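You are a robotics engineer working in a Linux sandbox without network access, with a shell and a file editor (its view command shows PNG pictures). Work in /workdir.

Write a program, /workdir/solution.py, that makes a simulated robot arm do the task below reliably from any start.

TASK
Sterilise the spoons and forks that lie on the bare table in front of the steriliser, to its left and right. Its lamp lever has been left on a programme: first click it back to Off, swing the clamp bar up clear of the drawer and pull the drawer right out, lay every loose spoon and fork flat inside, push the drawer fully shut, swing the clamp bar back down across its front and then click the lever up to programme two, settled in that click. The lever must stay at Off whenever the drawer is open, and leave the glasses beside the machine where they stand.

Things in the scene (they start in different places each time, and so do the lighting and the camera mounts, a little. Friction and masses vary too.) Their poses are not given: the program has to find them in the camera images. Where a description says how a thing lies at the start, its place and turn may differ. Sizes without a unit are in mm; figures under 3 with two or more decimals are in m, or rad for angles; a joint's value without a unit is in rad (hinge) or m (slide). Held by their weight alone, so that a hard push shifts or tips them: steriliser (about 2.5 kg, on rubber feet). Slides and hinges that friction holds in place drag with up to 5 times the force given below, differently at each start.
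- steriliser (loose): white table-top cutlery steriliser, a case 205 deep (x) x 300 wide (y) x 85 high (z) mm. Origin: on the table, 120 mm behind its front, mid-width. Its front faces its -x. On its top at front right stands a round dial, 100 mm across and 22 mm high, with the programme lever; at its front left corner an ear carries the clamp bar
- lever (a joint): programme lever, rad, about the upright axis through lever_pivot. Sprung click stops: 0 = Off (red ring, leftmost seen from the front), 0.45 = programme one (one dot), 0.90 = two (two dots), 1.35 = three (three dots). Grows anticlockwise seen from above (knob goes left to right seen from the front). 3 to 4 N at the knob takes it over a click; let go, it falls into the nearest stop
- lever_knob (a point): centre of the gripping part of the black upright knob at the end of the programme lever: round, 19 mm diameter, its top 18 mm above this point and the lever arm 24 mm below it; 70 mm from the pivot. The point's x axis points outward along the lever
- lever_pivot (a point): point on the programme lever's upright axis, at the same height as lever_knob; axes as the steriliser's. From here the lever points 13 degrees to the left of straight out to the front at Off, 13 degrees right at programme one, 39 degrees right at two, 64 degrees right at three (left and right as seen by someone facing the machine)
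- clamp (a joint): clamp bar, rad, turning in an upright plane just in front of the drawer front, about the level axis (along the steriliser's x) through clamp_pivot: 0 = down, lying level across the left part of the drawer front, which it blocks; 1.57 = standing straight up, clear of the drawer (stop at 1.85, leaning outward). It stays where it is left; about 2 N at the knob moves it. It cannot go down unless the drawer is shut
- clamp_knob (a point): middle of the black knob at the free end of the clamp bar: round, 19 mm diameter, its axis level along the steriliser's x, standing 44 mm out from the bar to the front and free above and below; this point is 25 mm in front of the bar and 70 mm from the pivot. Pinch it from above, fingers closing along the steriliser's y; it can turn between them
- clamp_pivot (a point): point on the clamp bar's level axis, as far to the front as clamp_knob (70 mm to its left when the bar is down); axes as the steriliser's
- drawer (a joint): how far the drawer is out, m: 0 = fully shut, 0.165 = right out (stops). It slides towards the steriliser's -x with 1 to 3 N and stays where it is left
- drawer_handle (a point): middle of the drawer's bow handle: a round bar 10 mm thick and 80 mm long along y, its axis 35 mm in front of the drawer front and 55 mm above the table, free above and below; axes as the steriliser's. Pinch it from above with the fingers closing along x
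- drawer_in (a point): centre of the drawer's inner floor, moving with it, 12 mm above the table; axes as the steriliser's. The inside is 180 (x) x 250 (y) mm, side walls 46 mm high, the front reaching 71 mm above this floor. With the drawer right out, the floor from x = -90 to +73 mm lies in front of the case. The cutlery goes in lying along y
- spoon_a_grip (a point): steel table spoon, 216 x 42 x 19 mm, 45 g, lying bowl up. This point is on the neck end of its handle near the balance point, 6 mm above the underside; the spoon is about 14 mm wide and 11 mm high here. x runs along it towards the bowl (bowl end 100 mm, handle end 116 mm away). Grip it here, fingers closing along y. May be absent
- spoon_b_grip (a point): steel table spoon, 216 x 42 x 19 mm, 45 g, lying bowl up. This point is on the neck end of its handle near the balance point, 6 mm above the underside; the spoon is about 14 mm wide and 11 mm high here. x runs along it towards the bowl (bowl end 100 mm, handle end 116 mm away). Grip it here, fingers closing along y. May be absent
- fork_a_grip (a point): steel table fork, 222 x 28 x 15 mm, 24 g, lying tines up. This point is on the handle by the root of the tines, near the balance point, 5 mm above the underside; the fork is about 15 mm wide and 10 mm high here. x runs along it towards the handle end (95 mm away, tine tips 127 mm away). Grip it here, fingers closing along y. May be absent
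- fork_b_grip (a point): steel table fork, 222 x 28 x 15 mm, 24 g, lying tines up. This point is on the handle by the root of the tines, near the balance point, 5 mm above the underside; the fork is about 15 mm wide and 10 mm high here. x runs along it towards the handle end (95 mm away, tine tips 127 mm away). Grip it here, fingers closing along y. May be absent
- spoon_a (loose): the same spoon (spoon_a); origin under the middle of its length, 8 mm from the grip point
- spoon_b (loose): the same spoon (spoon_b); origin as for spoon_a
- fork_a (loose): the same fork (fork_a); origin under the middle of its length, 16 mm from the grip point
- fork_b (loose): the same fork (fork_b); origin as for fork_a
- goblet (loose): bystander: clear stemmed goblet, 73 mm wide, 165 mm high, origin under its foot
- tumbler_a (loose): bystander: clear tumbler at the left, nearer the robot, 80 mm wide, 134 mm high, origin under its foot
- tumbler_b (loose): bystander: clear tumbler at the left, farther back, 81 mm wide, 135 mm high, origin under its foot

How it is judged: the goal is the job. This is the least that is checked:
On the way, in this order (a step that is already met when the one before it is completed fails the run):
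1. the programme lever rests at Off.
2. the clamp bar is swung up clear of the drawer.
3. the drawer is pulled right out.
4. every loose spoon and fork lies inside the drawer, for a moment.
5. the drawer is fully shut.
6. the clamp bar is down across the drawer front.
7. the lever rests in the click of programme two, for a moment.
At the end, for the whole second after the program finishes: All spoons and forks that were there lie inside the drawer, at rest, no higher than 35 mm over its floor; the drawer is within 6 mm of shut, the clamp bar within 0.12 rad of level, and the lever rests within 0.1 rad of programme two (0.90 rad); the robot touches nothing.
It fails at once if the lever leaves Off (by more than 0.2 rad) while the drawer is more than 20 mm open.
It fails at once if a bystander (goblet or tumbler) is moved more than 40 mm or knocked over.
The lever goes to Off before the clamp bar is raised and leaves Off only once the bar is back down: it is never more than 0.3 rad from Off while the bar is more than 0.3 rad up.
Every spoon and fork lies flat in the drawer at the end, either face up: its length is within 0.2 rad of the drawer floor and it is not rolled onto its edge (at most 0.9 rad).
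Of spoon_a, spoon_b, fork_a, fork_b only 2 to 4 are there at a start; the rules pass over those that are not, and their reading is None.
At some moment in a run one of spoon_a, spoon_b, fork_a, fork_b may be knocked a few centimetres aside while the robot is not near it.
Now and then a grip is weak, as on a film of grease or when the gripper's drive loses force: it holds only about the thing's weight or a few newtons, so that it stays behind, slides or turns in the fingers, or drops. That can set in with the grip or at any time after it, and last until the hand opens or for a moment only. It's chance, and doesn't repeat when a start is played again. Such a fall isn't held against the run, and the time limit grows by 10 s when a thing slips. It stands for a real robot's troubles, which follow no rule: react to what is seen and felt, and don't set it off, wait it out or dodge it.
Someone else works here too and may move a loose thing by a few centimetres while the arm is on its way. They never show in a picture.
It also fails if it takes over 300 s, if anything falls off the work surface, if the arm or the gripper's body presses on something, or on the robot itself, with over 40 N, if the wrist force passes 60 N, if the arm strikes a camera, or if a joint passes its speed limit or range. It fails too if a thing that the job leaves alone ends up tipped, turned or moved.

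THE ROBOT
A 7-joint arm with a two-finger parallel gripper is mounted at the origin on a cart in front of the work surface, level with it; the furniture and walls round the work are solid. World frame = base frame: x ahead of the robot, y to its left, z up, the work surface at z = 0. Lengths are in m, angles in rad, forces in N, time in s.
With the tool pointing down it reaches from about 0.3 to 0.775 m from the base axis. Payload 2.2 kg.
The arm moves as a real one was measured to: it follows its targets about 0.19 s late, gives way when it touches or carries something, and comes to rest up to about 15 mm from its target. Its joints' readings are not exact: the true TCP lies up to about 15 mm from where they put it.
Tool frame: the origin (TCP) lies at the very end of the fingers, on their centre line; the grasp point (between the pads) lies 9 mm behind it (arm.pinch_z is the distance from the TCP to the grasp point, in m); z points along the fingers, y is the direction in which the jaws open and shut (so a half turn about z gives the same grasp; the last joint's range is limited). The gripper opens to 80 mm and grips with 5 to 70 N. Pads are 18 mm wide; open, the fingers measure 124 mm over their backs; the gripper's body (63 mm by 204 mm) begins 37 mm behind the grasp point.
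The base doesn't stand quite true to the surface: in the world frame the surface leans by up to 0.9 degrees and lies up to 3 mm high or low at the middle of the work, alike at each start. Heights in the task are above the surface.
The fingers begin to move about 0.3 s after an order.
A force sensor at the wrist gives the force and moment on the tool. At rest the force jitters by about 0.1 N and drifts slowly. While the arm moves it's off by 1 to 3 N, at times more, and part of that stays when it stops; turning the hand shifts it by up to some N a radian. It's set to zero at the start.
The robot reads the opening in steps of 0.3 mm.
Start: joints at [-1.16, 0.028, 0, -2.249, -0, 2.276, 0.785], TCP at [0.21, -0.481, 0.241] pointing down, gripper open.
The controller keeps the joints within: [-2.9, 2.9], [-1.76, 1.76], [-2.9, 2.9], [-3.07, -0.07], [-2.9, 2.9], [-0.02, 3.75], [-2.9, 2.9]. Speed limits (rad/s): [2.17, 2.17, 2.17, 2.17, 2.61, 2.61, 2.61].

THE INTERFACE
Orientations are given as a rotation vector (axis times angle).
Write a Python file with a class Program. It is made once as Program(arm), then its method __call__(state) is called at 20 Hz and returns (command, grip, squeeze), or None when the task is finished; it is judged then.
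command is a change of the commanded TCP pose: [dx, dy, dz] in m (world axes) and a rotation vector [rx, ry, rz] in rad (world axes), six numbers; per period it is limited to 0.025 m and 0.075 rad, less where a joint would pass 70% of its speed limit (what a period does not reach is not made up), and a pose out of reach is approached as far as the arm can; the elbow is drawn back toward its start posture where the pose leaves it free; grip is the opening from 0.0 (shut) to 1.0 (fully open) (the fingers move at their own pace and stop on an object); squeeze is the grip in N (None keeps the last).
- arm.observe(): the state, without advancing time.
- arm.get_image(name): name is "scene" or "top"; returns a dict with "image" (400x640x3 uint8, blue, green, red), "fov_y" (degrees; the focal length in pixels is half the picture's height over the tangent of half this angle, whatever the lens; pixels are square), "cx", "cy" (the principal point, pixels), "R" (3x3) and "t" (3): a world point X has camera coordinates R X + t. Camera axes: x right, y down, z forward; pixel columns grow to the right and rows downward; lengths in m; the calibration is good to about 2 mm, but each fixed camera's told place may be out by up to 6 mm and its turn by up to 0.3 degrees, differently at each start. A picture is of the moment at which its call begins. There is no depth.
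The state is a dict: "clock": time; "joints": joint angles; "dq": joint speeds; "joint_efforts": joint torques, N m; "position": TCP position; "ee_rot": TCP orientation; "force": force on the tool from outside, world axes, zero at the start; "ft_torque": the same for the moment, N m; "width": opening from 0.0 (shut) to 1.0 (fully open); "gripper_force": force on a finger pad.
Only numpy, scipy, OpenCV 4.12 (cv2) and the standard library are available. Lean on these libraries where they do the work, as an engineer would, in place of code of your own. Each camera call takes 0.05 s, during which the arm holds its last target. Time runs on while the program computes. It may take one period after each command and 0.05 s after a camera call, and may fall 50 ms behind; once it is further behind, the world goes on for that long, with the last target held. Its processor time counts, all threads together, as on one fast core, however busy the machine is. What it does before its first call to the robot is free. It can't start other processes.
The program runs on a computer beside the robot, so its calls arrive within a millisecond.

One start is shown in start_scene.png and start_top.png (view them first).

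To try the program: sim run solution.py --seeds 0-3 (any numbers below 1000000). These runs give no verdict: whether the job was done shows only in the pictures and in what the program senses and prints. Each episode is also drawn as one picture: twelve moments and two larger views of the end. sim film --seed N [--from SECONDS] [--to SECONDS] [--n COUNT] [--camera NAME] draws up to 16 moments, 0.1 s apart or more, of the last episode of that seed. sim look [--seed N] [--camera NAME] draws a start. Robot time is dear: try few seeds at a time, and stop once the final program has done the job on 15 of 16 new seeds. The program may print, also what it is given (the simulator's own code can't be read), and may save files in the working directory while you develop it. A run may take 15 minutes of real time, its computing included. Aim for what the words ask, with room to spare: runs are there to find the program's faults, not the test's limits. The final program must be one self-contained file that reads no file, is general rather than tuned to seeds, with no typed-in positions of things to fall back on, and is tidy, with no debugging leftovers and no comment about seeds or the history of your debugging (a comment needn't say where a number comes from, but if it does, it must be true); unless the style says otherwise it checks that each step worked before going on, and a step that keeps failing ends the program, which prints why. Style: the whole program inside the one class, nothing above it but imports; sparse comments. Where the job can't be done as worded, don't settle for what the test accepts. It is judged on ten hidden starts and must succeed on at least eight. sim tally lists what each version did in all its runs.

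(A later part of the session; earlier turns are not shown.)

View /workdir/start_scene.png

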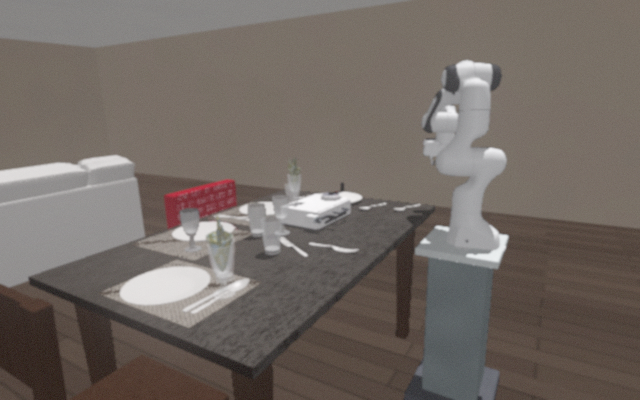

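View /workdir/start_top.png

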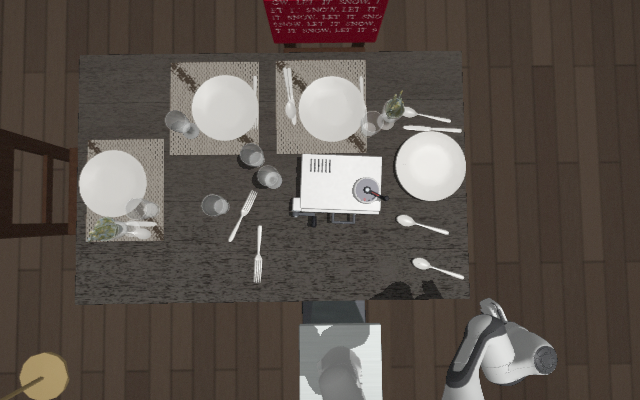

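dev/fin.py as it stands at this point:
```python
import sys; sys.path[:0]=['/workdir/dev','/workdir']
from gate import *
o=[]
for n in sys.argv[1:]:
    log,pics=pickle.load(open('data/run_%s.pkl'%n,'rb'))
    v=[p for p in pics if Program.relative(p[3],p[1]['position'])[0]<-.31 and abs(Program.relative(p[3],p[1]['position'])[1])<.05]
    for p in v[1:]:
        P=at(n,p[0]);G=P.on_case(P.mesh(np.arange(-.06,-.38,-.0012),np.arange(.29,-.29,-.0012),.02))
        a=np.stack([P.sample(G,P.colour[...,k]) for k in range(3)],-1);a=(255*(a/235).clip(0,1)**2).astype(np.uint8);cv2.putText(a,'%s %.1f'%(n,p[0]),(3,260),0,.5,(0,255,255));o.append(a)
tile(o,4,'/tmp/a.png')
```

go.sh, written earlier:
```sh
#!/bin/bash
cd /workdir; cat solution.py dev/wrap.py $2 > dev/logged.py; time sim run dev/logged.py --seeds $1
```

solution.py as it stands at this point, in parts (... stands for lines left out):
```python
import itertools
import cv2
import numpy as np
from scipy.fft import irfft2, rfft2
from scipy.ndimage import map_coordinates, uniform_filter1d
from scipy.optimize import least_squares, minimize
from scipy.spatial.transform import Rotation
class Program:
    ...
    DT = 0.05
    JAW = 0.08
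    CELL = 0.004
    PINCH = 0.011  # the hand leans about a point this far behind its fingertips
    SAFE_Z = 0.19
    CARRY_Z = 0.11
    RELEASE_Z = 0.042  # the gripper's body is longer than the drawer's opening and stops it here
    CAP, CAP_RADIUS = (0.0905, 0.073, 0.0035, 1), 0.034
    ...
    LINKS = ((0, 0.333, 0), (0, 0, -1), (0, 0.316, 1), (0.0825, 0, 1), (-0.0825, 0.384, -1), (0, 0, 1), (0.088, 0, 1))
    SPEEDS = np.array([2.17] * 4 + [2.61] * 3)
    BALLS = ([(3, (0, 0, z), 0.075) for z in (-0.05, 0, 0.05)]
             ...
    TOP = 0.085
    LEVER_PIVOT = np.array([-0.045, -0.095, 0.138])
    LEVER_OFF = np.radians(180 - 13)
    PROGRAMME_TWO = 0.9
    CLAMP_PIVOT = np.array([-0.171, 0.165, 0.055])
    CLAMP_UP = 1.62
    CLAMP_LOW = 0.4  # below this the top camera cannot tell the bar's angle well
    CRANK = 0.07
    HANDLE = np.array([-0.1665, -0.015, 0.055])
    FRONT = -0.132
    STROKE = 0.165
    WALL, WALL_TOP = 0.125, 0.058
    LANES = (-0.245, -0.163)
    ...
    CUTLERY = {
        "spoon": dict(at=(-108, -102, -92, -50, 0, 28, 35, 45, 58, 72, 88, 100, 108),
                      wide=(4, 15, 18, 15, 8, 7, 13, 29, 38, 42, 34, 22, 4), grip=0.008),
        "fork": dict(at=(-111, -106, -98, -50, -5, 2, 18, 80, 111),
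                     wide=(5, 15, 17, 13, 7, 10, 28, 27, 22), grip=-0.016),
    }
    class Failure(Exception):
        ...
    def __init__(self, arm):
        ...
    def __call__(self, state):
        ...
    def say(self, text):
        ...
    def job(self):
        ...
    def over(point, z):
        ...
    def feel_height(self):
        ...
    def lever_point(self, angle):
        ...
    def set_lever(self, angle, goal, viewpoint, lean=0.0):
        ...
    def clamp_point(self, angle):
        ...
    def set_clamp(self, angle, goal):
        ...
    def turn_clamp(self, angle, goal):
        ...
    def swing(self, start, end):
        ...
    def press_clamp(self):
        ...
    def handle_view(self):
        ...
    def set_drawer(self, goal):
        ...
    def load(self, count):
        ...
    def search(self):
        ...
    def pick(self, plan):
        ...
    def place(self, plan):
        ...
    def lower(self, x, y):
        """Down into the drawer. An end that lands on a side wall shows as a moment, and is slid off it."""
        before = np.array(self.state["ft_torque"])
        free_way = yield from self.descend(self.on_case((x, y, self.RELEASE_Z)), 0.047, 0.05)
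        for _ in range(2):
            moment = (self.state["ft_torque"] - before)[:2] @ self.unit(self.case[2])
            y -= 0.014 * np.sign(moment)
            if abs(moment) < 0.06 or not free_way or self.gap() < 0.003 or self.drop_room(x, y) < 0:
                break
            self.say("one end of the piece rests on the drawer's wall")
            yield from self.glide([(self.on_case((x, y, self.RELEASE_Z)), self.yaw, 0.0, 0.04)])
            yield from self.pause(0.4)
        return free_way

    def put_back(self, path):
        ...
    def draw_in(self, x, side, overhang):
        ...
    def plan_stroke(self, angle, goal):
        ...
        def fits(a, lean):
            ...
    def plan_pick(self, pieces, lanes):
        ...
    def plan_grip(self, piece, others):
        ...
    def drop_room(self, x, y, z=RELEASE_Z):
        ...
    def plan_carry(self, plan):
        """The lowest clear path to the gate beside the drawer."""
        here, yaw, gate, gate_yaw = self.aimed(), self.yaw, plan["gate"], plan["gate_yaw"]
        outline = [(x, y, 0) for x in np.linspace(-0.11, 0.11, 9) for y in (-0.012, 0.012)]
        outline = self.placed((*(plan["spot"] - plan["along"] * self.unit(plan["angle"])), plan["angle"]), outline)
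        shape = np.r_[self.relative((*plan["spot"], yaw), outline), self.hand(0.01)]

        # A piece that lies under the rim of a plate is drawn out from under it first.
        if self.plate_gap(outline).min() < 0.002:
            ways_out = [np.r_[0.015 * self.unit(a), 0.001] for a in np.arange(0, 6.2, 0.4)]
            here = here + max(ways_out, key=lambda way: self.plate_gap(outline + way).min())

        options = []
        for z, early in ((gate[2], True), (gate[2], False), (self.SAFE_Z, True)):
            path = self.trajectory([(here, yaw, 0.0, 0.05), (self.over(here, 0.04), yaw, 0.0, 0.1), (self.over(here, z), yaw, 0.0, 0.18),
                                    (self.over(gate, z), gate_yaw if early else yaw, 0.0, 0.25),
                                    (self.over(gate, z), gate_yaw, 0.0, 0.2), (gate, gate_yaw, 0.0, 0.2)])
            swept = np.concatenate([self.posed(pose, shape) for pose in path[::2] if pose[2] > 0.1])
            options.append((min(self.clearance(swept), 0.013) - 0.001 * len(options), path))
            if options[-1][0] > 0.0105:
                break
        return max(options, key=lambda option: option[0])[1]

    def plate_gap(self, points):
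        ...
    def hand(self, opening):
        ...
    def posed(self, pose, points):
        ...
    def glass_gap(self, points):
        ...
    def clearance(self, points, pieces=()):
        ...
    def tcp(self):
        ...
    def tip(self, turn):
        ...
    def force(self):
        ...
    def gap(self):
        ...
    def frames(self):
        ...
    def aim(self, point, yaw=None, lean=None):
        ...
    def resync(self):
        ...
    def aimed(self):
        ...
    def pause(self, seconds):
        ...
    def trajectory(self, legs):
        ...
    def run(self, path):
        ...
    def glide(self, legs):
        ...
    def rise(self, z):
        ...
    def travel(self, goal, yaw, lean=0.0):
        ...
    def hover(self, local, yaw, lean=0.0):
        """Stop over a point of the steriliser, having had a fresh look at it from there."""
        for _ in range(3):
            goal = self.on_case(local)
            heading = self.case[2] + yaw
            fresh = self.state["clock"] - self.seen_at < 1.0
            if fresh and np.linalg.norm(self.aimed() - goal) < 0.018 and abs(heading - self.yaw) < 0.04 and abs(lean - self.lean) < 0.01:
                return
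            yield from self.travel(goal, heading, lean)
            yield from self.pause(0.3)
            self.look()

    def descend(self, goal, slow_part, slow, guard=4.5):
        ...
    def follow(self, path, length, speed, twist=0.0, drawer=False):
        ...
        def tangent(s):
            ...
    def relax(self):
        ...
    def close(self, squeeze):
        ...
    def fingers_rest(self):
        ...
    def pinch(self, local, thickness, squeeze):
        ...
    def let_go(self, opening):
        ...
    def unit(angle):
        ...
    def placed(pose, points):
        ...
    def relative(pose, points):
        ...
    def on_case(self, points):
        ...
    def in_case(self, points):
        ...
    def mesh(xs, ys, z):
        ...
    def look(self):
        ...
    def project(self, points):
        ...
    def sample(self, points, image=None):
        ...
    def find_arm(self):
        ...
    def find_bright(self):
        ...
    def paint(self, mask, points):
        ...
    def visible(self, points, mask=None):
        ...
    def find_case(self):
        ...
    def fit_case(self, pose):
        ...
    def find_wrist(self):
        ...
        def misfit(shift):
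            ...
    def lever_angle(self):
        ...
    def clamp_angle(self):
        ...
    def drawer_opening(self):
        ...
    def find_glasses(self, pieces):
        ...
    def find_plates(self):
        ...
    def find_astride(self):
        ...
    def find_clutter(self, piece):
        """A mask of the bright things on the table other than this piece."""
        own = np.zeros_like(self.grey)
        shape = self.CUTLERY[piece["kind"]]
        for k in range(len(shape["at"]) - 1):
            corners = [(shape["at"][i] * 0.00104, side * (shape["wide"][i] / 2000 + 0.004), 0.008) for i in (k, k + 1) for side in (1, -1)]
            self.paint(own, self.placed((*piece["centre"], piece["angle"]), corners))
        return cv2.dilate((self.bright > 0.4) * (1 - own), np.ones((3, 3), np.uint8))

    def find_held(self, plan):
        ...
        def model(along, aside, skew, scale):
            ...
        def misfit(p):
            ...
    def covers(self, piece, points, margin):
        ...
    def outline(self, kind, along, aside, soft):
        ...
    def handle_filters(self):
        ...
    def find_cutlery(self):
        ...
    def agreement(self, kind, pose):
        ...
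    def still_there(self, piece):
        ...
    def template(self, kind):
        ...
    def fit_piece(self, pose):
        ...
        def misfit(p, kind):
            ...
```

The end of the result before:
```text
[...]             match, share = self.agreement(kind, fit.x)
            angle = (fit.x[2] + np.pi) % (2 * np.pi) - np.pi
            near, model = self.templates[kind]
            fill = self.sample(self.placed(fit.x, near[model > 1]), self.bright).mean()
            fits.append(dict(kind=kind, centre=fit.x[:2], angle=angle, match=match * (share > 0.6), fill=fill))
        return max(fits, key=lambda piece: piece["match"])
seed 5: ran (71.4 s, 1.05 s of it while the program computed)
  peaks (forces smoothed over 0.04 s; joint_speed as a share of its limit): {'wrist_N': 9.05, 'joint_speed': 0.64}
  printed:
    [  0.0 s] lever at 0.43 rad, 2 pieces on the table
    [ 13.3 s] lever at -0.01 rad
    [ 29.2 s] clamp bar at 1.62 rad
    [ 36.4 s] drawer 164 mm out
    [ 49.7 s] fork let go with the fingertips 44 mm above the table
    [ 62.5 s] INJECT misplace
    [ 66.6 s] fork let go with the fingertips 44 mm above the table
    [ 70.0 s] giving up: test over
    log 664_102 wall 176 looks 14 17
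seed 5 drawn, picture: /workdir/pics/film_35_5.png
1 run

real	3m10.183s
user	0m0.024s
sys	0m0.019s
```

```bash
cd /workdir && python3 - <<'E'
import pickle,numpy as np
log,pics=pickle.load(open('data/run_664_102.pkl','rb'))
for st in log:
    if 62.4<st['clock']<68.5 or 47<st['clock']<50.5:
        c=st['case']; u=np.array([np.cos(c[2]),np.sin(c[2])])
        p=np.array(st['position'])-st['shift']; d=p[:2]-c[:2]
        print('%.2f'%st['clock'], '%.3f %.3f %.3f'%(d@u, d@[-u[1],u[0]],p[2]), np.round(st['force'],1), '%.3f'%(np.array(st['ft_torque'])[:2]@u), '%.1f'%(st['width']*80))
E
python3 dev/fin.py 664_102
```

View /tmp/a.png

```text
47.02 -0.210 0.035 0.110 [-0.8 -2.7 -1.3] -0.195 9.6
47.08 -0.202 0.032 0.113 [-0.4 -2.  -0.1] -0.170 9.6
47.12 -0.193 0.030 0.115 [-0.2 -1.7 -0.2] -0.128 9.6
47.17 -0.184 0.029 0.116 [ 0.5 -2.2 -0.4] -0.137 9.6
47.23 -0.177 0.029 0.117 [ 0.4 -1.4 -0.3] -0.119 9.6
47.27 -0.171 0.029 0.117 [ 1.1 -1.   0.1] -0.113 9.6
47.33 -0.167 0.030 0.116 [ 1.3 -1.1 -0. ] -0.088 9.6
47.38 -0.165 0.031 0.115 [ 0.9 -0.8 -0.4] -0.073 9.6
47.42 -0.163 0.031 0.114 [ 0.6 -0.6 -0.1] -0.062 9.6
47.48 -0.163 0.032 0.112 [ 0.7 -1.1  0.1] -0.061 9.6
47.52 -0.163 0.033 0.111 [ 0.2 -0.9  0.3] -0.068 9.6
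47.58 -0.163 0.033 0.109 [ 0.3 -0.8 -0.1] -0.062 9.6
47.62 -0.164 0.034 0.107 [ 0.  -1.1  0.1] -0.064 9.6
47.67 -0.165 0.034 0.105 [-0.1 -1.1 -0.4] -0.071 9.6
47.73 -0.166 0.034 0.102 [ 0.5 -1.4 -0.1] -0.081 9.6
47.77 -0.166 0.034 0.100 [ 0.5 -1.3 -0.1] -0.074 9.6
47.83 -0.166 0.034 0.098 [ 0.1 -1.1 -0.6] -0.058 9.6
47.88 -0.167 0.034 0.095 [ 0.2 -0.9 -0.7] -0.063 9.6
47.92 -0.166 0.034 0.093 [ 0.2 -1.2 -0.7] -0.076 9.6
47.98 -0.166 0.034 0.092 [-0.2 -0.9 -0.4] -0.067 9.6
48.02 -0.166 0.034 0.090 [ 0.  -1.2 -0.6] -0.072 9.6
48.08 -0.165 0.034 0.090 [ 0.1 -0.9 -0.3] -0.068 9.6
48.12 -0.164 0.035 0.089 [ 0.1 -1.  -0.3] -0.064 9.6
48.17 -0.164 0.035 0.089 [ 0.2 -1.1 -0.1] -0.055 9.6
48.23 -0.163 0.035 0.089 [ 0.3 -1.1  0.1] -0.078 9.6
48.27 -0.163 0.035 0.088 [ 0.2 -1.5  0.2] -0.079 9.6
48.33 -0.163 0.035 0.086 [ 0.2 -1.4  0.5] -0.077 9.6
48.38 -0.163 0.035 0.084 [ 0.1 -1.5  0.1] -0.083 9.6
48.42 -0.163 0.035 0.082 [-0.3 -1.4 -0.3] -0.077 9.6
48.48 -0.163 0.035 0.079 [-0.  -1.4 -0.5] -0.084 9.6
48.52 -0.163 0.035 0.076 [-0.5 -1.4  0. ] -0.076 9.6
48.58 -0.163 0.035 0.073 [-0.4 -1.4  0. ] -0.077 9.6
48.62 -0.163 0.035 0.071 [-0.3 -1.1 -0. ] -0.075 9.6
48.67 -0.163 0.035 0.068 [ 0.4 -1.2 -0.4] -0.070 9.6
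48.73 -0.163 0.035 0.065 [ 0.1 -1.3 -0.3] -0.069 9.6
48.77 -0.163 0.035 0.063 [ 0.1 -1.6 -0.5] -0.073 9.6
48.83 -0.163 0.035 0.060 [-0.2 -1.4  0.3] -0.075 9.6
48.88 -0.163 0.035 0.058 [ 0.1 -1.2 -0. ] -0.070 9.6
48.92 -0.163 0.035 0.055 [-0.2 -1.7 -0.5] -0.082 9.6
48.98 -0.163 0.035 0.053 [-0.2 -1.5 -0.3] -0.069 9.6
49.02 -0.163 0.035 0.051 [-0.2 -1.1 -0.5] -0.066 9.6
49.08 -0.163 0.035 0.048 [-0.  -0.7 -0.3] -0.065 9.6
49.12 -0.163 0.035 0.047 [ 0.3 -1.1 -0.3] -0.077 9.6
49.17 -0.163 0.035 0.045 [ 0.6 -1.  -0.3] -0.075 9.6
49.23 -0.163 0.035 0.045 [ 0.4 -1.1 -0.6] -0.062 9.6
49.27 -0.163 0.035 0.044 [ 0.2 -1.1 -0.2] -0.083 9.6
49.33 -0.162 0.035 0.044 [ 0.1 -1.1 -0.2] -0.074 9.6
49.38 -0.162 0.035 0.044 [ 0.3 -1.3 -0.4] -0.079 9.6
49.42 -0.162 0.036 0.044 [ 0.3 -1.3  0.1] -0.075 9.6
49.48 -0.162 0.036 0.044 [-0.1 -1.4 -0.3] -0.092 9.6
49.52 -0.162 0.036 0.044 [ 0.3 -1.4 -0.1] -0.086 9.6
49.58 -0.162 0.036 0.044 [ 0.1 -1.4 -0.3] -0.083 9.6
49.62 -0.162 0.036 0.044 [-0.2 -1.2 -0.4] -0.083 9.6
49.67 -0.162 0.036 0.044 [-0.1 -1.5 -0.1] -0.091 9.6
49.73 -0.162 0.036 0.043 [-0.1 -1.3 -0.2] -0.097 9.6
49.77 -0.162 0.036 0.043 [-0.2 -1.3 -0.1] -0.095 9.6
49.83 -0.162 0.036 0.043 [ 0.2 -1.3  0.5] -0.083 9.6
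49.88 -0.162 0.035 0.043 [-0.1 -1.4 -0.2] -0.122 9.6
49.92 -0.162 0.035 0.043 [-0.1 -1.4  0. ] -0.102 9.6
49.98 -0.162 0.035 0.043 [ 0.1 -1.3  0.3] -0.091 9.6
50.02 -0.162 0.035 0.043 [-0.1 -1.5  0.2] -0.124 11.8
50.08 -0.162 0.035 0.043 [-0.1 -1.4  0.2] -0.110 15.6
50.12 -0.162 0.035 0.043 [-0.  -1.4  0.5] -0.118 20.1
50.17 -0.162 0.035 0.043 [-0.  -1.4  0.2] -0.119 22.4
50.23 -0.162 0.035 0.043 [-0.1 -1.5  0.2] -0.123 23.1
50.27 -0.162 0.035 0.043 [ 0.  -1.6  0.4] -0.114 23.4
50.33 -0.162 0.035 0.043 [-0.3 -1.5  0.2] -0.124 23.4
50.38 -0.162 0.035 0.043 [-0.2 -1.4  0.5] -0.120 23.6
50.42 -0.162 0.035 0.043 [ 0.1 -1.3  0.3] -0.105 23.6
50.48 -0.162 0.035 0.043 [-0.1 -1.3  0.3] -0.112 23.6
62.42 -0.241 -0.291 0.106 [-0.2 -0.7 -0.3] -0.085 7.3
62.47 -0.241 -0.291 0.106 [-0.3 -1.  -0.2] -0.099 7.3
62.52 -0.244 -0.295 0.106 [-0.4 -1.   0.1] -0.093 7.3
62.62 -0.244 -0.295 0.106 [-0.3 -1.2 -0.2] -0.098 7.3
62.67 -0.244 -0.295 0.106 [-0.2 -1.4 -0.3] -0.103 7.3
62.72 -0.244 -0.295 0.106 [ 0.  -1.2 -0.1] -0.115 7.3
62.77 -0.244 -0.294 0.106 [-0.1 -1.7 -0. ] -0.147 7.3
62.82 -0.244 -0.293 0.106 [-0.  -1.5 -0.3] -0.166 7.3
62.87 -0.243 -0.290 0.106 [-0.5 -1.9 -0. ] -0.170 7.3
62.92 -0.243 -0.287 0.106 [ 0.1 -2.4  0.4] -0.172 7.3
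62.97 -0.243 -0.283 0.105 [ 0.1 -1.5  0.1] -0.191 7.3
63.02 -0.242 -0.277 0.105 [ 0.5 -1.8 -0.6] -0.192 7.3
63.07 -0.242 -0.270 0.105 [-0.4 -1.7  0.2] -0.175 7.3
63.12 -0.241 -0.262 0.105 [ 0.  -1.7 -0.4] -0.157 7.3
63.17 -0.241 -0.254 0.105 [ 0.3 -1.  -0.5] -0.117 7.3
63.22 -0.240 -0.245 0.104 [ 0.1 -1.2  0. ] -0.137 7.3
63.27 -0.240 -0.235 0.104 [-0.1 -1.1  0.5] -0.144 7.3
63.32 -0.239 -0.225 0.104 [ 0.  -2.  -0.4] -0.153 7.3
63.37 -0.239 -0.214 0.105 [ 0.1 -1.9 -0.4] -0.170 7.3
63.42 -0.239 -0.202 0.105 [-0.  -2.7  0.2] -0.177 7.3
63.47 -0.239 -0.189 0.105 [ 0.7 -1.6  0.2] -0.165 7.3
63.52 -0.239 -0.175 0.105 [ 1.  -1.2  0. ] -0.157 7.3
63.57 -0.239 -0.161 0.105 [ 0.8 -1.6 -0.9] -0.163 7.3
63.62 -0.239 -0.146 0.105 [ 0.8 -2.1 -0.7] -0.136 7.3
63.67 -0.239 -0.131 0.105 [ 0.4 -2.1 -1. ] -0.118 7.3
63.72 -0.239 -0.115 0.106 [ 0.4 -1.6 -0.5] -0.111 7.3
63.77 -0.240 -0.100 0.106 [ 1.  -1.  -0.2] -0.099 7.3
63.82 -0.242 -0.084 0.106 [-0.2 -0.5 -0.3] -0.107 7.3
63.87 -0.243 -0.069 0.106 [-0.1  0.4 -1. ] -0.094 7.3
63.92 -0.245 -0.054 0.107 [ 0.1 -0.3 -0.9] -0.060 7.3
63.97 -0.246 -0.040 0.108 [-0.1 -0.4 -0.2] -0.040 7.3
64.02 -0.246 -0.028 0.110 [ 0.1 -0.2 -0.7] -0.014 7.3
64.07 -0.247 -0.016 0.111 [-0.7 -0.5 -0.5] -0.000 7.3
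64.12 -0.247 -0.007 0.112 [-0.3 -0.2 -0.4] 0.008 7.3
64.17 -0.248 0.000 0.113 [ 0.1 -1.2 -0.2] -0.000 7.3
64.22 -0.248 0.005 0.113 [-0.2 -0.3 -0.3] 0.016 7.3
64.27 -0.248 0.008 0.113 [ 0.2 -0.2 -0.4] -0.000 7.3
64.32 -0.248 0.010 0.113 [ 0.  -0.  -0.1] -0.035 7.3
64.37 -0.248 0.009 0.112 [ 0.2 -0.7 -0.2] -0.084 7.3
64.42 -0.247 0.008 0.112 [ 0.4 -1.  -0. ] -0.103 7.3
64.47 -0.247 0.007 0.111 [ 0.4 -0.9  0.1] -0.109 7.3
64.52 -0.247 0.006 0.110 [ 0.6 -1.3  0.2] -0.123 7.3
64.57 -0.247 0.005 0.108 [-0.5 -1.3  0.2] -0.143 7.3
64.62 -0.247 0.004 0.106 [ 0.1 -1.4  0.5] -0.126 7.3
64.67 -0.247 0.003 0.104 [ 0.2 -1.7  0.1] -0.126 7.3
64.72 -0.247 0.003 0.101 [-0.  -0.9  0.2] -0.113 7.3
64.77 -0.247 0.004 0.098 [ 0.2 -1.1 -0. ] -0.124 7.3
64.82 -0.246 0.004 0.096 [-0.  -1.1 -0.3] -0.115 7.3
64.87 -0.246 0.005 0.093 [ 0.3 -1.5 -0.3] -0.119 7.3
64.92 -0.246 0.005 0.091 [-0.1 -1.  -0.4] -0.120 7.3
64.97 -0.246 0.006 0.090 [ 0.1 -1.  -0.2] -0.093 7.3
65.02 -0.246 0.007 0.089 [-0.3 -1.3  0.1] -0.092 7.3
65.07 -0.245 0.008 0.088 [-0.2 -0.8  0.2] -0.099 7.3
65.12 -0.245 0.008 0.086 [ 0.3 -1.2 -0. ] -0.105 7.3
65.17 -0.245 0.008 0.085 [ 0.4 -1.  -0. ] -0.102 7.3
65.22 -0.245 0.009 0.083 [ 0.4 -1.2  0.1] -0.102 7.3
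65.27 -0.245 0.009 0.081 [ 0.6 -1.4 -0. ] -0.105 7.3
65.32 -0.245 0.009 0.078 [-0.1 -1.7 -0.5] -0.103 7.3
65.37 -0.245 0.008 0.076 [ 0.1 -1.1 -0.3] -0.110 7.3
65.42 -0.245 0.008 0.073 [ 0.8 -1.2  0.3] -0.103 7.3
65.47 -0.245 0.008 0.071 [ 0.3 -1.5 -0. ] -0.115 7.3
65.52 -0.245 0.008 0.068 [ 0.2 -1.3 -0.3] -0.114 7.3
65.57 -0.245 0.008 0.065 [-0.1 -1.3  0.2] -0.112 7.3
65.62 -0.245 0.008 0.063 [-0.1 -1.1  0.1] -0.108 7.3
65.67 -0.245 0.008 0.060 [-0.1 -1.7 -0.4] -0.102 7.3
65.72 -0.245 0.008 0.058 [-0.4 -1.8 -0.3] -0.109 7.3
65.77 -0.245 0.008 0.055 [-0.  -1.  -0.1] -0.108 7.3
65.82 -0.245 0.008 0.053 [ 0.3 -1.  -0.2] -0.104 7.3
65.87 -0.245 0.008 0.051 [ 0.5 -1.3 -0.3] -0.111 7.3
65.92 -0.245 0.008 0.048 [ 0.  -1.1 -0.2] -0.112 7.3
65.97 -0.245 0.008 0.046 [-0.1 -1.2 -0.3] -0.081 7.3
66.02 -0.245 0.008 0.045 [-0.1 -1.4  0.1] -0.075 7.3
66.07 -0.245 0.008 0.044 [-0.1 -1.1 -0.1] -0.078 7.3
66.12 -0.245 0.008 0.044 [-0.  -1.3  0.5] -0.076 7.3
66.17 -0.244 0.008 0.044 [-0.2 -1.3  0.7] -0.067 7.3
66.22 -0.244 0.008 0.044 [-0.  -1.3  0.6] -0.069 7.3
66.27 -0.244 0.008 0.044 [ 0.2 -1.4  0.6] -0.063 7.3
66.32 -0.244 0.008 0.044 [ 0.2 -1.4  0.6] -0.048 7.3
66.37 -0.244 0.008 0.044 [ 0.2 -1.5  0.4] -0.045 7.3
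66.42 -0.244 0.008 0.044 [ 0.1 -1.3  0.8] -0.042 7.3
66.47 -0.244 0.008 0.044 [-0.1 -1.3  0.6] -0.046 7.3
66.52 -0.244 0.008 0.044 [-0.  -1.1  0.6] -0.028 7.3
66.57 -0.244 0.008 0.044 [-0.  -1.2  0.6] -0.036 7.3
66.62 -0.244 0.008 0.043 [ 0.2 -1.4  0.6] -0.011 7.3
66.67 -0.244 0.008 0.043 [ 0.1 -1.4  0.4] -0.005 7.3
66.72 -0.243 0.008 0.043 [ 0.3 -1.4  0.8] -0.001 7.3
66.77 -0.243 0.007 0.043 [-0.  -1.4  0.6] -0.010 7.3
66.82 -0.243 0.007 0.043 [-0.  -1.3  0.4] -0.015 7.3
66.87 -0.243 0.006 0.043 [-0.1 -1.3  0.4] -0.017 7.3
66.92 -0.243 0.006 0.043 [ 0.1 -1.  -0.3] -0.079 9.3
66.97 -0.243 0.005 0.043 [ 0.3 -1.2  0.1] -0.072 13.3
67.02 -0.243 0.005 0.043 [ 0.3 -1.   0. ] -0.078 17.9
67.07 -0.243 0.006 0.043 [ 0.1 -1.3 -0.1] -0.085 20.1
67.12 -0.243 0.006 0.043 [ 0.1 -1.3 -0.2] -0.073 20.9
67.17 -0.243 0.006 0.043 [ 0.1 -1.1  0.1] -0.074 21.1
67.22 -0.243 0.006 0.043 [-0. -1.  0.] -0.074 21.1
67.27 -0.243 0.006 0.043 [-0.  -1.3 -0.1] -0.073 21.4
67.32 -0.243 0.006 0.043 [-0.  -1.2  0. ] -0.079 21.4
67.37 -0.243 0.006 0.043 [ 0.1 -1.  -0. ] -0.075 21.4
67.42 -0.243 0.006 0.043 [ 0.  -1.1  0.2] -0.080 21.4
67.47 -0.243 0.007 0.043 [ 0.1 -1.2 -0.4] -0.087 21.4
67.52 -0.243 0.007 0.043 [-0.2 -1.  -0.7] -0.074 21.4
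67.57 -0.243 0.007 0.044 [ 0.2 -1.1 -0. ] -0.093 21.4
67.62 -0.241 0.007 0.046 [-0.  -1.1 -0.2] -0.088 21.4
67.67 -0.240 0.008 0.049 [ 0.3 -0.7 -0.1] -0.079 21.4
67.72 -0.239 0.008 0.052 [ 0.4 -1.  -0.3] -0.086 21.4
67.77 -0.238 0.008 0.056 [-0.1 -1.3 -0.6] -0.097 21.4
67.82 -0.237 0.008 0.061 [-0.2 -1.5  0.1] -0.113 21.4
67.87 -0.236 0.008 0.066 [ 0.2 -0.9 -0.6] -0.082 21.4
67.92 -0.235 0.008 0.073 [ 0.  -1.9 -0.3] -0.099 21.4
67.97 -0.234 0.007 0.080 [ 0.6 -1.6 -0.2] -0.101 21.4
68.02 -0.234 0.007 0.087 [ 0.2 -1.4 -0.2] -0.100 21.4
68.07 -0.233 0.007 0.095 [ 0.1 -1.1  0.2] -0.092 21.4
68.12 -0.233 0.008 0.102 [ 0.3 -1.3  0.4] -0.097 21.4
68.17 -0.232 0.008 0.109 [ 0.3 -1.6  0.5] -0.100 21.4
68.22 -0.232 0.008 0.114 [ 0.5 -1.3  0.9] -0.088 21.4
68.27 -0.232 0.009 0.119 [-0.  -1.2  1.3] -0.091 21.4
68.32 -0.232 0.009 0.121 [ 0.3 -1.6  0.8] -0.088 21.4
68.37 -0.232 0.009 0.123 [ 0.1 -1.1  0.5] -0.093 21.4
```

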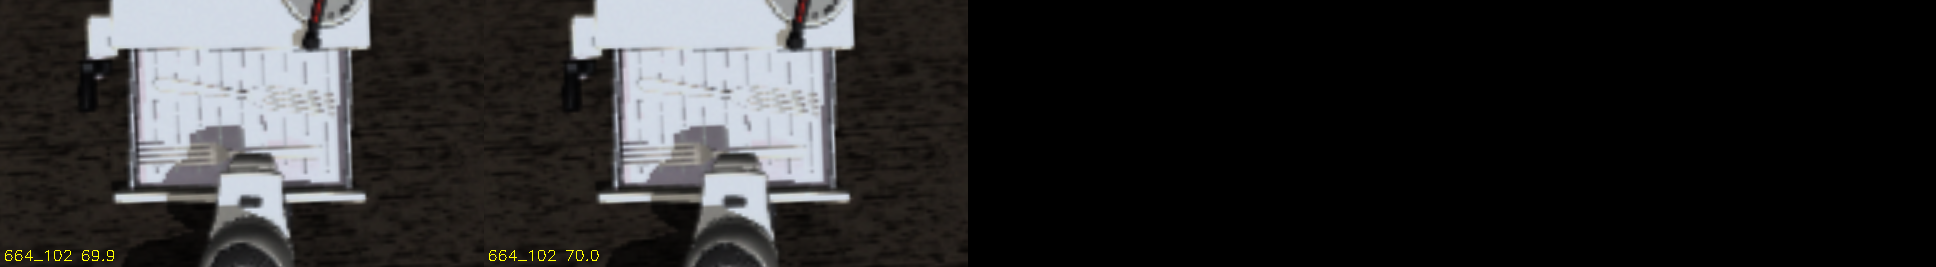

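```bash
cd /workdir && python3 - <<'E'
s=open('solution.py').read()
old='''        for _ in range(2):
            moment = (self.state["ft_torque"] - before)[:2] @ self.unit(self.case[2])
'''
new='''        for _ in range(2):
            yield from self.pause(0.5)
            moment = (self.state["ft_torque"] - before)[:2] @ self.unit(self.case[2])
'''
assert old in s
s=s.replace(old,new)
old='''0.0, 0.04)])
            yield from self.pause(0.4)
        return free_way
'''
new='''0.0, 0.04)])
        return free_way
'''
assert old in s
s=s.replace(old,new)
old='''        free_way = yield from self.descend(self.on_case((x, y, self.RELEASE_Z)), 0.047, 0.05)
        for _ in range(2):
'''
new='''        if not (yield from self.descend(self.on_case((x, y, self.RELEASE_Z)), 0.047, 0.05)):
            return False
        for _ in range(2):
'''
assert old in s
s=s.replace(old,new)
s=s.replace("if abs(moment) < 0.06 or not free_way or self.gap()","if abs(moment) < 0.065 or self.gap()").replace('''0.0, 0.04)])
        return free_way
''','''0.0, 0.04)])
        return True
''')
old='''            path = self.trajectory([(here, yaw, 0.0, 0.05), (self.over(here, 0.04), yaw, 0.0, 0.1), (self.over(here, z), yaw, 0.0, 0.18),
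                                    (self.over(gate, z), gate_yaw if early else yaw, 0.0, 0.25),
'''
new='''            path = self.trajectory([(here, yaw, 0.0, 0.05), (self.over(here, 0.04), yaw, 0.0, 0.1),
                                    (self.over(here, z), yaw, 0.0, 0.18),
                                    (self.over(gate, z), gate_yaw if early else yaw, 0.0, 0.25),
'''
assert old in s
s=s.replace(old,new)
old='''            if fresh and np.linalg.norm(self.aimed() - goal) < 0.018 and abs(heading - self.yaw) < 0.04 and abs(lean - self.lean) < 0.01:
'''
new='''            turned = abs(heading - self.yaw) < 0.04 and abs(lean - self.lean) < 0.01
            if fresh and turned and np.linalg.norm(self.aimed() - goal) < 0.018:
'''
assert old in s
s=s.replace(old,new)
old='''            corners = [(shape["at"][i] * 0.00104, side * (shape["wide"][i] / 2000 + 0.004), 0.008) for i in (k, k + 1) for side in (1, -1)]
'''
new='''            corners = [(shape["at"][i] * 0.00104, side * (shape["wide"][i] / 2000 + 0.004), 0.008)
                       for i in (k, k + 1) for side in (1, -1)]
'''
assert old in s
s=s.replace(old,new)
open('solution.py','w').write(s)
E
sed -n 325,352p solution.py; python3 -m pyflakes solution.py 2>&1 | head; dev/go.sh 5 dev/inj2.py; python3 dev/fin.py 664_102
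```

View /tmp/a.png

```text
        if self.gap() < 0.003:
            self.say("the piece has slipped out by the drawer")
            return False
        free_way = yield from self.lower(lane, y)
        held, height = self.gap() > 0.003, round(self.tcp()[2] * 1000)
        self.say(f"{plan['piece']['kind']} {'let go' if held else 'lost'} with the fingertips {height} mm above the table")
        yield from self.let_go(self.gap() + 0.014)
        yield from self.rise(0.125)
        return free_way and held

    def lower(self, x, y):
        """Down into the drawer. An end that lands on a side wall shows as a moment, and is slid off it."""
        before = np.array(self.state["ft_torque"])
        if not (yield from self.descend(self.on_case((x, y, self.RELEASE_Z)), 0.047, 0.05)):
            return False
        for _ in range(2):
            yield from self.pause(0.5)
            moment = (self.state["ft_torque"] - before)[:2] @ self.unit(self.case[2])
            y -= 0.014 * np.sign(moment)
            if abs(moment) < 0.065 or self.gap() < 0.003 or self.drop_room(x, y) < 0:
                break
            self.say("one end of the piece rests on the drawer's wall")
            yield from self.glide([(self.on_case((x, y, self.RELEASE_Z)), self.yaw, 0.0, 0.04)])
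        return True

    def put_back(self, path):
        """Retrace the way with a light grip at the end, so that a hanging piece can turn and lie down."""
        back = path[path[:, 2] > 0.1][::-1]
seed 5: ran (72.28 s, 0.98 s of it while the program computed)
  peaks (forces smoothed over 0.04 s; joint_speed as a share of its limit): {'wrist_N': 9.05, 'joint_speed': 0.64}
  printed:
    [  0.0 s] lever at 0.43 rad, 2 pieces on the table
    [ 13.3 s] lever at -0.01 rad
    [ 29.2 s] clamp bar at 1.62 rad
    [ 36.4 s] drawer 164 mm out
    [ 50.0 s] fork let go with the fingertips 42 mm above the table
    [ 62.8 s] INJECT misplace
    [ 67.4 s] fork let go with the fingertips 43 mm above the table
    [ 70.9 s] giving up: test over
    log 664_102 wall 165 looks 14 9
seed 5 drawn, picture: /workdir/pics/film_36_5.png
1 run

real	3m0.356s
user	0m0.029s
sys	0m0.024s
```

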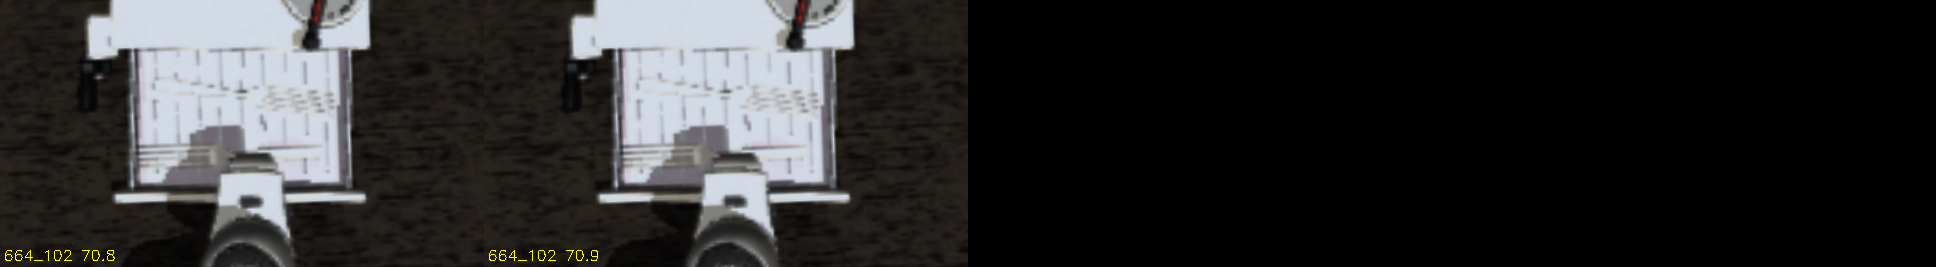

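```bash
cd /workdir && python3 - <<'E'
import pickle,numpy as np
log,pics=pickle.load(open('data/run_664_102.pkl','rb'))
for st in log[::2]:
    if 64.3<st['clock']<68.5 or 47<st['clock']<50.8:
        c=st['case']; u=np.array([np.cos(c[2]),np.sin(c[2])])
        p=np.array(st['position'])-st['shift']; d=p[:2]-c[:2]
        print('%.2f'%st['clock'], '%.3f %.3f %.3f'%(d@u, d@[-u[1],u[0]],p[2]), np.round(st['force'],1), '%.3f'%(np.array(st['ft_torque'])[:2]@u), '%.1f'%(st['width']*80), st['opening'])
E
```

```text
47.10 -0.171 0.029 0.117 [ 0.6 -1.6  0. ] -0.114 9.6 0.0
47.20 -0.165 0.031 0.115 [ 0.6 -1.2 -0.4] -0.081 9.6 0.0
47.30 -0.163 0.032 0.112 [ 0.6 -0.7 -0.2] -0.064 9.6 0.0
47.40 -0.163 0.034 0.109 [ 0.4 -0.6 -0.5] -0.059 9.6 0.0
47.50 -0.165 0.034 0.105 [ 0.1 -0.8  0.5] -0.061 9.6 0.0
47.60 -0.166 0.034 0.100 [-0.1 -1.  -0.3] -0.071 9.6 0.0
47.70 -0.167 0.034 0.095 [-0.2 -0.8 -0.2] -0.069 9.6 0.0
47.80 -0.166 0.034 0.092 [ 0.1 -1.3 -0.5] -0.076 9.6 0.0
47.90 -0.165 0.035 0.090 [ 0.1 -1.  -0.4] -0.061 9.6 0.0
48.00 -0.164 0.035 0.089 [ 0.2 -0.9  0.1] -0.061 9.6 0.0
48.10 -0.163 0.035 0.088 [ 0.5 -1.1 -0.1] -0.055 9.6 0.0
48.20 -0.163 0.035 0.084 [ 0.1 -1.3  0.2] -0.077 9.6 0.0
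48.30 -0.163 0.035 0.079 [ 0.4 -1.4  0.3] -0.083 9.6 0.0
48.40 -0.163 0.035 0.073 [-0.  -1.3 -0.4] -0.091 9.6 0.0
48.50 -0.163 0.035 0.068 [-0.5 -1.4 -0.3] -0.087 9.6 0.0
48.60 -0.163 0.035 0.063 [-0.1 -1.   0.1] -0.064 9.6 0.0
48.70 -0.163 0.035 0.058 [ 0.5 -1.3  0. ] -0.077 9.6 0.0
48.80 -0.163 0.035 0.053 [ 0.3 -1.4 -0.5] -0.073 9.6 0.0
48.90 -0.163 0.035 0.048 [-0.1 -1.5 -0.5] -0.077 9.6 0.0
49.00 -0.163 0.035 0.045 [-0.1 -1.2 -0.5] -0.080 9.6 0.0
49.10 -0.163 0.035 0.044 [-0.1 -1.  -0.4] -0.067 9.6 0.0
49.20 -0.162 0.036 0.044 [ 0.2 -1.3 -0.3] -0.081 9.6 0.0
49.30 -0.162 0.036 0.044 [ 0.  -1.4 -0.1] -0.082 9.6 0.0
49.40 -0.162 0.036 0.044 [ 0.1 -1.2 -0.2] -0.084 9.6 0.0
49.50 -0.162 0.036 0.044 [ 0.1 -1.6 -0.2] -0.084 9.6 0.0
49.60 -0.162 0.036 0.043 [ 0.  -1.5 -0.5] -0.086 9.6 0.0
49.70 -0.162 0.036 0.043 [ 0.1 -1.2 -0.4] -0.091 9.6 0.0
49.80 -0.162 0.036 0.042 [-0.1 -1.2  0.1] -0.114 9.6 0.0
49.90 -0.162 0.036 0.042 [-0.2 -1.3 -0.2] -0.099 9.6 0.0
50.00 -0.163 0.036 0.042 [ 0.  -1.4 -0.1] -0.098 9.6 0.023554285714285715
50.10 -0.163 0.036 0.042 [-0.1 -1.2  0.2] -0.103 9.6 0.023554285714285715
50.20 -0.162 0.036 0.042 [-0.2 -1.5  0.1] -0.110 9.6 0.023554285714285715
50.30 -0.162 0.036 0.042 [-0.1 -1.3  0.2] -0.114 9.6 0.023554285714285715
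50.40 -0.162 0.036 0.042 [-0.2 -1.4  0.4] -0.118 15.8 0.023554285714285715
50.50 -0.162 0.036 0.042 [-0.3 -1.3  0.1] -0.117 22.4 0.023554285714285715
50.60 -0.162 0.036 0.042 [-0.1 -1.2  0.2] -0.103 23.4 0.023554285714285715
50.70 -0.162 0.036 0.042 [-0.  -1.4  0.2] -0.106 23.6 0.023554285714285715
64.38 -0.247 -0.009 0.112 [ 0.2 -0.1 -0.5] -0.005 7.3 0.0
64.48 -0.248 0.004 0.113 [0.6 0.4 0.2] 0.023 7.3 0.0
64.58 -0.248 0.009 0.113 [-0.2 -0.4  0.1] -0.027 7.3 0.0
64.68 -0.247 0.008 0.112 [ 0.1 -1.   0.2] -0.090 7.3 0.0
64.78 -0.247 0.005 0.110 [ 0.4 -1.3  0.2] -0.125 7.3 0.0
64.88 -0.247 0.003 0.106 [ 0.3 -1.5 -0.1] -0.137 7.3 0.0
64.98 -0.247 0.003 0.101 [-0.2 -1.1 -0.1] -0.116 7.3 0.0
65.08 -0.246 0.003 0.096 [-0.1 -1.3  0.1] -0.119 7.3 0.0
65.18 -0.246 0.005 0.091 [ 0.  -1.4 -0.3] -0.112 7.3 0.0
65.28 -0.246 0.006 0.089 [ 0.2 -1.3 -0.5] -0.106 7.3 0.0
65.38 -0.245 0.007 0.088 [ 0.6 -1.  -0.2] -0.090 7.3 0.0
65.48 -0.244 0.008 0.085 [ 0.4 -1.1  0.2] -0.113 7.3 0.0
65.58 -0.245 0.008 0.081 [-0.2 -0.9  0.4] -0.095 7.3 0.0
65.68 -0.245 0.008 0.076 [-0.1 -1.7 -0.3] -0.107 7.3 0.0
65.78 -0.245 0.007 0.071 [ 0.3 -1.1  0.1] -0.107 7.3 0.0
65.88 -0.245 0.007 0.065 [ 0.  -1.5  0. ] -0.113 7.3 0.0
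65.98 -0.245 0.007 0.060 [-0.  -1.1 -0. ] -0.105 7.3 0.0
66.08 -0.245 0.007 0.055 [ 0.2 -1.1 -0.3] -0.115 7.3 0.0
66.18 -0.245 0.007 0.051 [ 0.3 -1.2 -0.5] -0.116 7.3 0.0
66.28 -0.245 0.007 0.046 [ 0.5 -1.1 -0.9] -0.080 7.3 0.0
66.38 -0.245 0.007 0.044 [ 0.2 -1.3 -0. ] -0.074 7.3 0.0
66.48 -0.244 0.007 0.044 [-0.1 -1.3  0.4] -0.067 7.3 0.0
66.58 -0.244 0.007 0.044 [-0.1 -1.5  0.4] -0.059 7.3 0.0
66.68 -0.244 0.007 0.044 [-0.1 -1.3  0.4] -0.054 7.3 0.0
66.78 -0.244 0.007 0.044 [ 0.1 -1.5  0.2] -0.023 7.3 0.0
66.88 -0.244 0.007 0.044 [ 0.2 -1.2  0.5] -0.005 7.3 0.0
66.98 -0.244 0.007 0.043 [ 0.  -1.4  0.4] 0.002 7.3 0.0
67.08 -0.244 0.007 0.043 [-0.1 -1.2  0.5] -0.008 7.3 0.0
67.18 -0.243 0.007 0.043 [-0.1 -1.4  0.9] -0.009 7.3 0.0
67.28 -0.243 0.007 0.043 [ 0.  -1.1  0.7] -0.001 7.3 0.0
67.38 -0.243 0.007 0.043 [-0.  -1.3  0.7] -0.009 7.3 0.021291428571428572
67.48 -0.243 0.007 0.043 [-0.1 -1.1  0.7] -0.007 7.3 0.021291428571428572
67.58 -0.243 0.006 0.043 [-0.  -1.3  1. ] -0.000 7.3 0.021291428571428572
67.68 -0.243 0.005 0.042 [-0.  -1.2  1. ] -0.015 7.3 0.021291428571428572
67.78 -0.243 0.005 0.042 [-0.1 -1.   0.1] -0.085 13.3 0.021291428571428572
67.88 -0.243 0.005 0.042 [ 0.2 -1.3  0.3] -0.082 20.1 0.021291428571428572
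67.98 -0.243 0.005 0.042 [-0.  -1.1 -0. ] -0.076 21.1 0.021291428571428572
68.08 -0.243 0.006 0.042 [-0.1 -1.   0. ] -0.082 21.4 0.021291428571428572
68.18 -0.243 0.006 0.042 [ 0.2 -1.2  0.1] -0.079 21.4 0.021291428571428572
68.28 -0.243 0.006 0.042 [-0.1 -1.2 -0.1] -0.088 21.4 0.021291428571428572
68.38 -0.242 0.006 0.044 [-0.2 -1.1 -0.1] -0.111 21.4 0.021291428571428572
68.48 -0.240 0.007 0.048 [ 0.  -1.4 -0.6] -0.080 21.4 0.021291428571428572
```

```bash
cd /workdir && python3 - <<'E'
s=open('solution.py').read()
old='''        before = np.array(self.state["ft_torque"])
        if not (yield from self.descend(self.on_case((x, y, self.RELEASE_Z)), 0.047, 0.05)):
            return False
'''
new='''        for z, slow_part in ((self.WALL_TOP + 0.01, 0.021), (self.RELEASE_Z, 0.035)):
            before = np.array(self.state["ft_torque"])
            if not (yield from self.descend(self.on_case((x, y, z)), slow_part, 0.05)):
                return False
'''
assert old in s
s=s.replace(old,new)
open('solution.py','w').write(s)
E
dev/go.sh 5 dev/inj2.py; python3 dev/fin.py 664_102; python3 - <<'E'
import pickle,numpy as np
log,pics=pickle.load(open('data/run_664_102.pkl','rb'))
for st in log[::3]:
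        c=st['case']; u=np.array([np.cos(c[2]),np.sin(c[2])])
        p=np.array(st['position'])-st['shift']; d=p[:2]-c[:2]
        if st['clock']>40 and p[2]<0.09 and abs(d@[-u[1],u[0]])<.1: print('%.2f'%st['clock'], '%.3f %.3f %.3f'%(d@u, d@[-u[1],u[0]],p[2]), np.round(st['force'],1), '%.3f'%(np.array(st['ft_torque'])[:2]@u), '%.1f'%(st['width']*80))
E
```

View /tmp/a.png

```text
seed 5: ran (72.63 s, 1.52 s of it while the program computed)
  peaks (forces smoothed over 0.04 s; joint_speed as a share of its limit): {'wrist_N': 9.05, 'joint_speed': 0.64}
  printed:
    [  0.0 s] lever at 0.43 rad, 2 pieces on the table
    [ 14.0 s] lever at -0.01 rad
    [ 29.8 s] clamp bar at 1.60 rad
    [ 37.0 s] drawer 164 mm out
    [ 50.6 s] fork let go with the fingertips 43 mm above the table
    [ 63.4 s] INJECT misplace
    [ 67.8 s] fork let go with the fingertips 44 mm above the table
    [ 71.3 s] giving up: test over
    log 664_102 wall 219 looks 14 17
seed 5 drawn, picture: /workdir/pics/film_37_5.png
1 run
48.71 -0.164 0.035 0.089 [ 0.2 -1.3  0.3] -0.063 9.6
48.86 -0.163 0.035 0.086 [ 0.2 -1.5  0.4] -0.076 9.6
49.01 -0.163 0.035 0.079 [-0.3 -1.1 -0.2] -0.074 9.6
49.16 -0.163 0.035 0.072 [ 0.2 -0.8 -0.1] -0.080 9.6
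49.31 -0.163 0.035 0.070 [ 0.  -1.4 -0.5] -0.073 9.6
49.46 -0.162 0.035 0.069 [ 0.1 -1.4  0.2] -0.080 9.6
49.61 -0.162 0.036 0.066 [ 0.6 -1.3 -0. ] -0.075 9.6
49.76 -0.163 0.035 0.059 [-0.4 -1.1  0.4] -0.085 9.6
49.91 -0.164 0.035 0.050 [ 0.  -1.1 -0.4] -0.083 9.6
50.06 -0.164 0.035 0.044 [ 0.1 -1.2 -0.4] -0.094 9.6
50.21 -0.163 0.035 0.043 [ 0.  -1.4 -0. ] -0.089 9.6
50.36 -0.162 0.035 0.043 [-0.  -1.2  0.1] -0.093 9.6
50.51 -0.162 0.036 0.043 [ 0.1 -1.3  0.1] -0.085 9.6
50.66 -0.162 0.036 0.043 [ 0.2 -1.1 -0.2] -0.092 9.6
50.81 -0.162 0.036 0.043 [ 0.1 -1.2 -0. ] -0.092 9.6
50.96 -0.162 0.035 0.043 [ 0.3 -1.1 -0. ] -0.093 11.8
51.11 -0.162 0.035 0.043 [ 0.1 -1.3 -0.2] -0.097 22.4
51.26 -0.162 0.035 0.043 [ 0.1 -1.2 -0.3] -0.095 23.4
51.41 -0.162 0.035 0.043 [ 0.1 -1.2 -0.2] -0.088 23.6
51.56 -0.162 0.035 0.044 [ 0.  -1.1 -0.4] -0.102 23.6
51.71 -0.159 0.036 0.049 [-0.1 -1.3 -0.3] -0.113 23.6
51.86 -0.156 0.038 0.062 [-0.4 -0.8 -0.6] -0.109 23.6
52.01 -0.154 0.039 0.081 [ 0.  -1.2 -0.4] -0.116 23.6
65.92 -0.245 0.008 0.088 [ 0.  -1.3  0.5] -0.110 7.3
66.08 -0.245 0.009 0.083 [-0.2 -1.1 -0.1] -0.103 7.3
66.22 -0.245 0.009 0.076 [ 0.  -0.9 -0.5] -0.112 7.3
66.38 -0.245 0.008 0.071 [ 0.5 -1.2 -0.9] -0.098 7.3
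66.53 -0.245 0.008 0.069 [ 0.  -1.2 -0.3] -0.114 7.3
66.67 -0.244 0.008 0.067 [ 0.4 -1.2  0.2] -0.109 7.3
66.83 -0.245 0.008 0.061 [ 0.1 -0.7 -0.2] -0.070 7.3
66.97 -0.246 0.008 0.053 [ 0.5 -1.2 -0.2] -0.116 7.3
67.12 -0.246 0.008 0.046 [-0.5 -1.4 -0.5] -0.091 7.3
67.28 -0.245 0.008 0.044 [-0.2 -1.6  0.4] -0.079 7.3
67.42 -0.244 0.008 0.044 [-0.2 -1.5  0.6] -0.072 7.3
67.58 -0.244 0.008 0.044 [-0.1 -1.3  0.8] -0.044 7.3
67.72 -0.244 0.008 0.044 [-0.  -1.3  0.7] -0.030 7.3
67.88 -0.244 0.008 0.044 [-0.1 -1.1  0.6] -0.011 7.3
68.03 -0.243 0.006 0.044 [ 0.2 -1.3  0.6] -0.034 7.3
68.17 -0.243 0.005 0.044 [-0.1 -1.4  0.1] -0.084 13.3
68.33 -0.243 0.006 0.043 [ 0.2 -1.3 -0. ] -0.084 20.9
68.47 -0.243 0.006 0.043 [-0.  -1.3  0. ] -0.088 21.4
68.62 -0.243 0.006 0.043 [-0.2 -1.3  0. ] -0.088 21.4
68.78 -0.243 0.007 0.045 [-0.6 -1.5 -0. ] -0.098 21.4
68.92 -0.239 0.008 0.052 [ 0.4 -1.3 -0.3] -0.083 21.4
69.08 -0.236 0.008 0.066 [-0.3 -1.  -0.8] -0.078 21.4
69.22 -0.234 0.007 0.087 [-0.2 -1.  -0.6] -0.093 21.4

real	3m57.414s
user	0m0.052s
sys	0m0.039s
```

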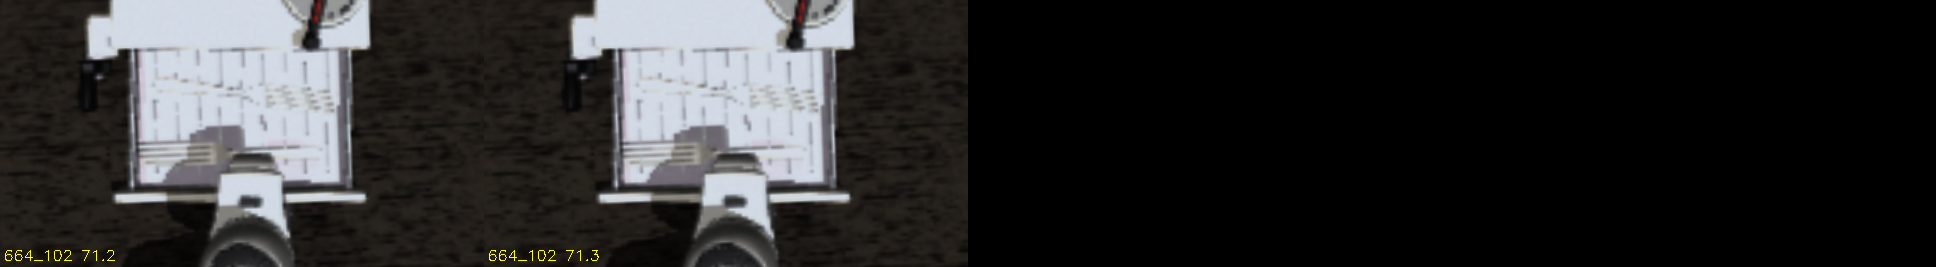

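```bash
cd /workdir && sed -i 's/if abs(moment) < 0.065 or/if abs(moment) < 0.05 or/; s/y -= 0.014 \* np.sign(moment)/y -= 0.012 * np.sign(moment)/' solution.py && python3 - <<'E'
s=open('/workdir/solution.py').read()
old='''            yield from self.pause(0.5)
            moment'''
assert old in s
s=s.replace(old,old.replace('0.5','0.6'))
open('/workdir/solution.py','w').write(s)
E
dev/go.sh 5 dev/inj2.py; python3 dev/fin.py 664_102
```

View /tmp/a.png

```text
seed 5: ran (74.03 s, 1.48 s of it while the program computed)
  peaks (forces smoothed over 0.04 s; joint_speed as a share of its limit): {'wrist_N': 9.06, 'joint_speed': 0.64}
  printed:
    [  0.0 s] lever at 0.43 rad, 2 pieces on the table
    [ 13.7 s] lever at -0.01 rad
    [ 29.5 s] clamp bar at 1.62 rad
    [ 36.8 s] drawer 164 mm out
    [ 50.6 s] fork let go with the fingertips 43 mm above the table
    [ 63.4 s] INJECT misplace
    [ 68.0 s] one end of the piece rests on the drawer's wall
    [ 69.2 s] fork let go with the fingertips 43 mm above the table
    [ 72.7 s] giving up: test over
    log 664_102 wall 240 looks 14 12
seed 5 drawn, picture: /workdir/pics/film_38_5.png
1 run

real	4m13.145s
user	0m0.035s
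sys	0m0.015s
```

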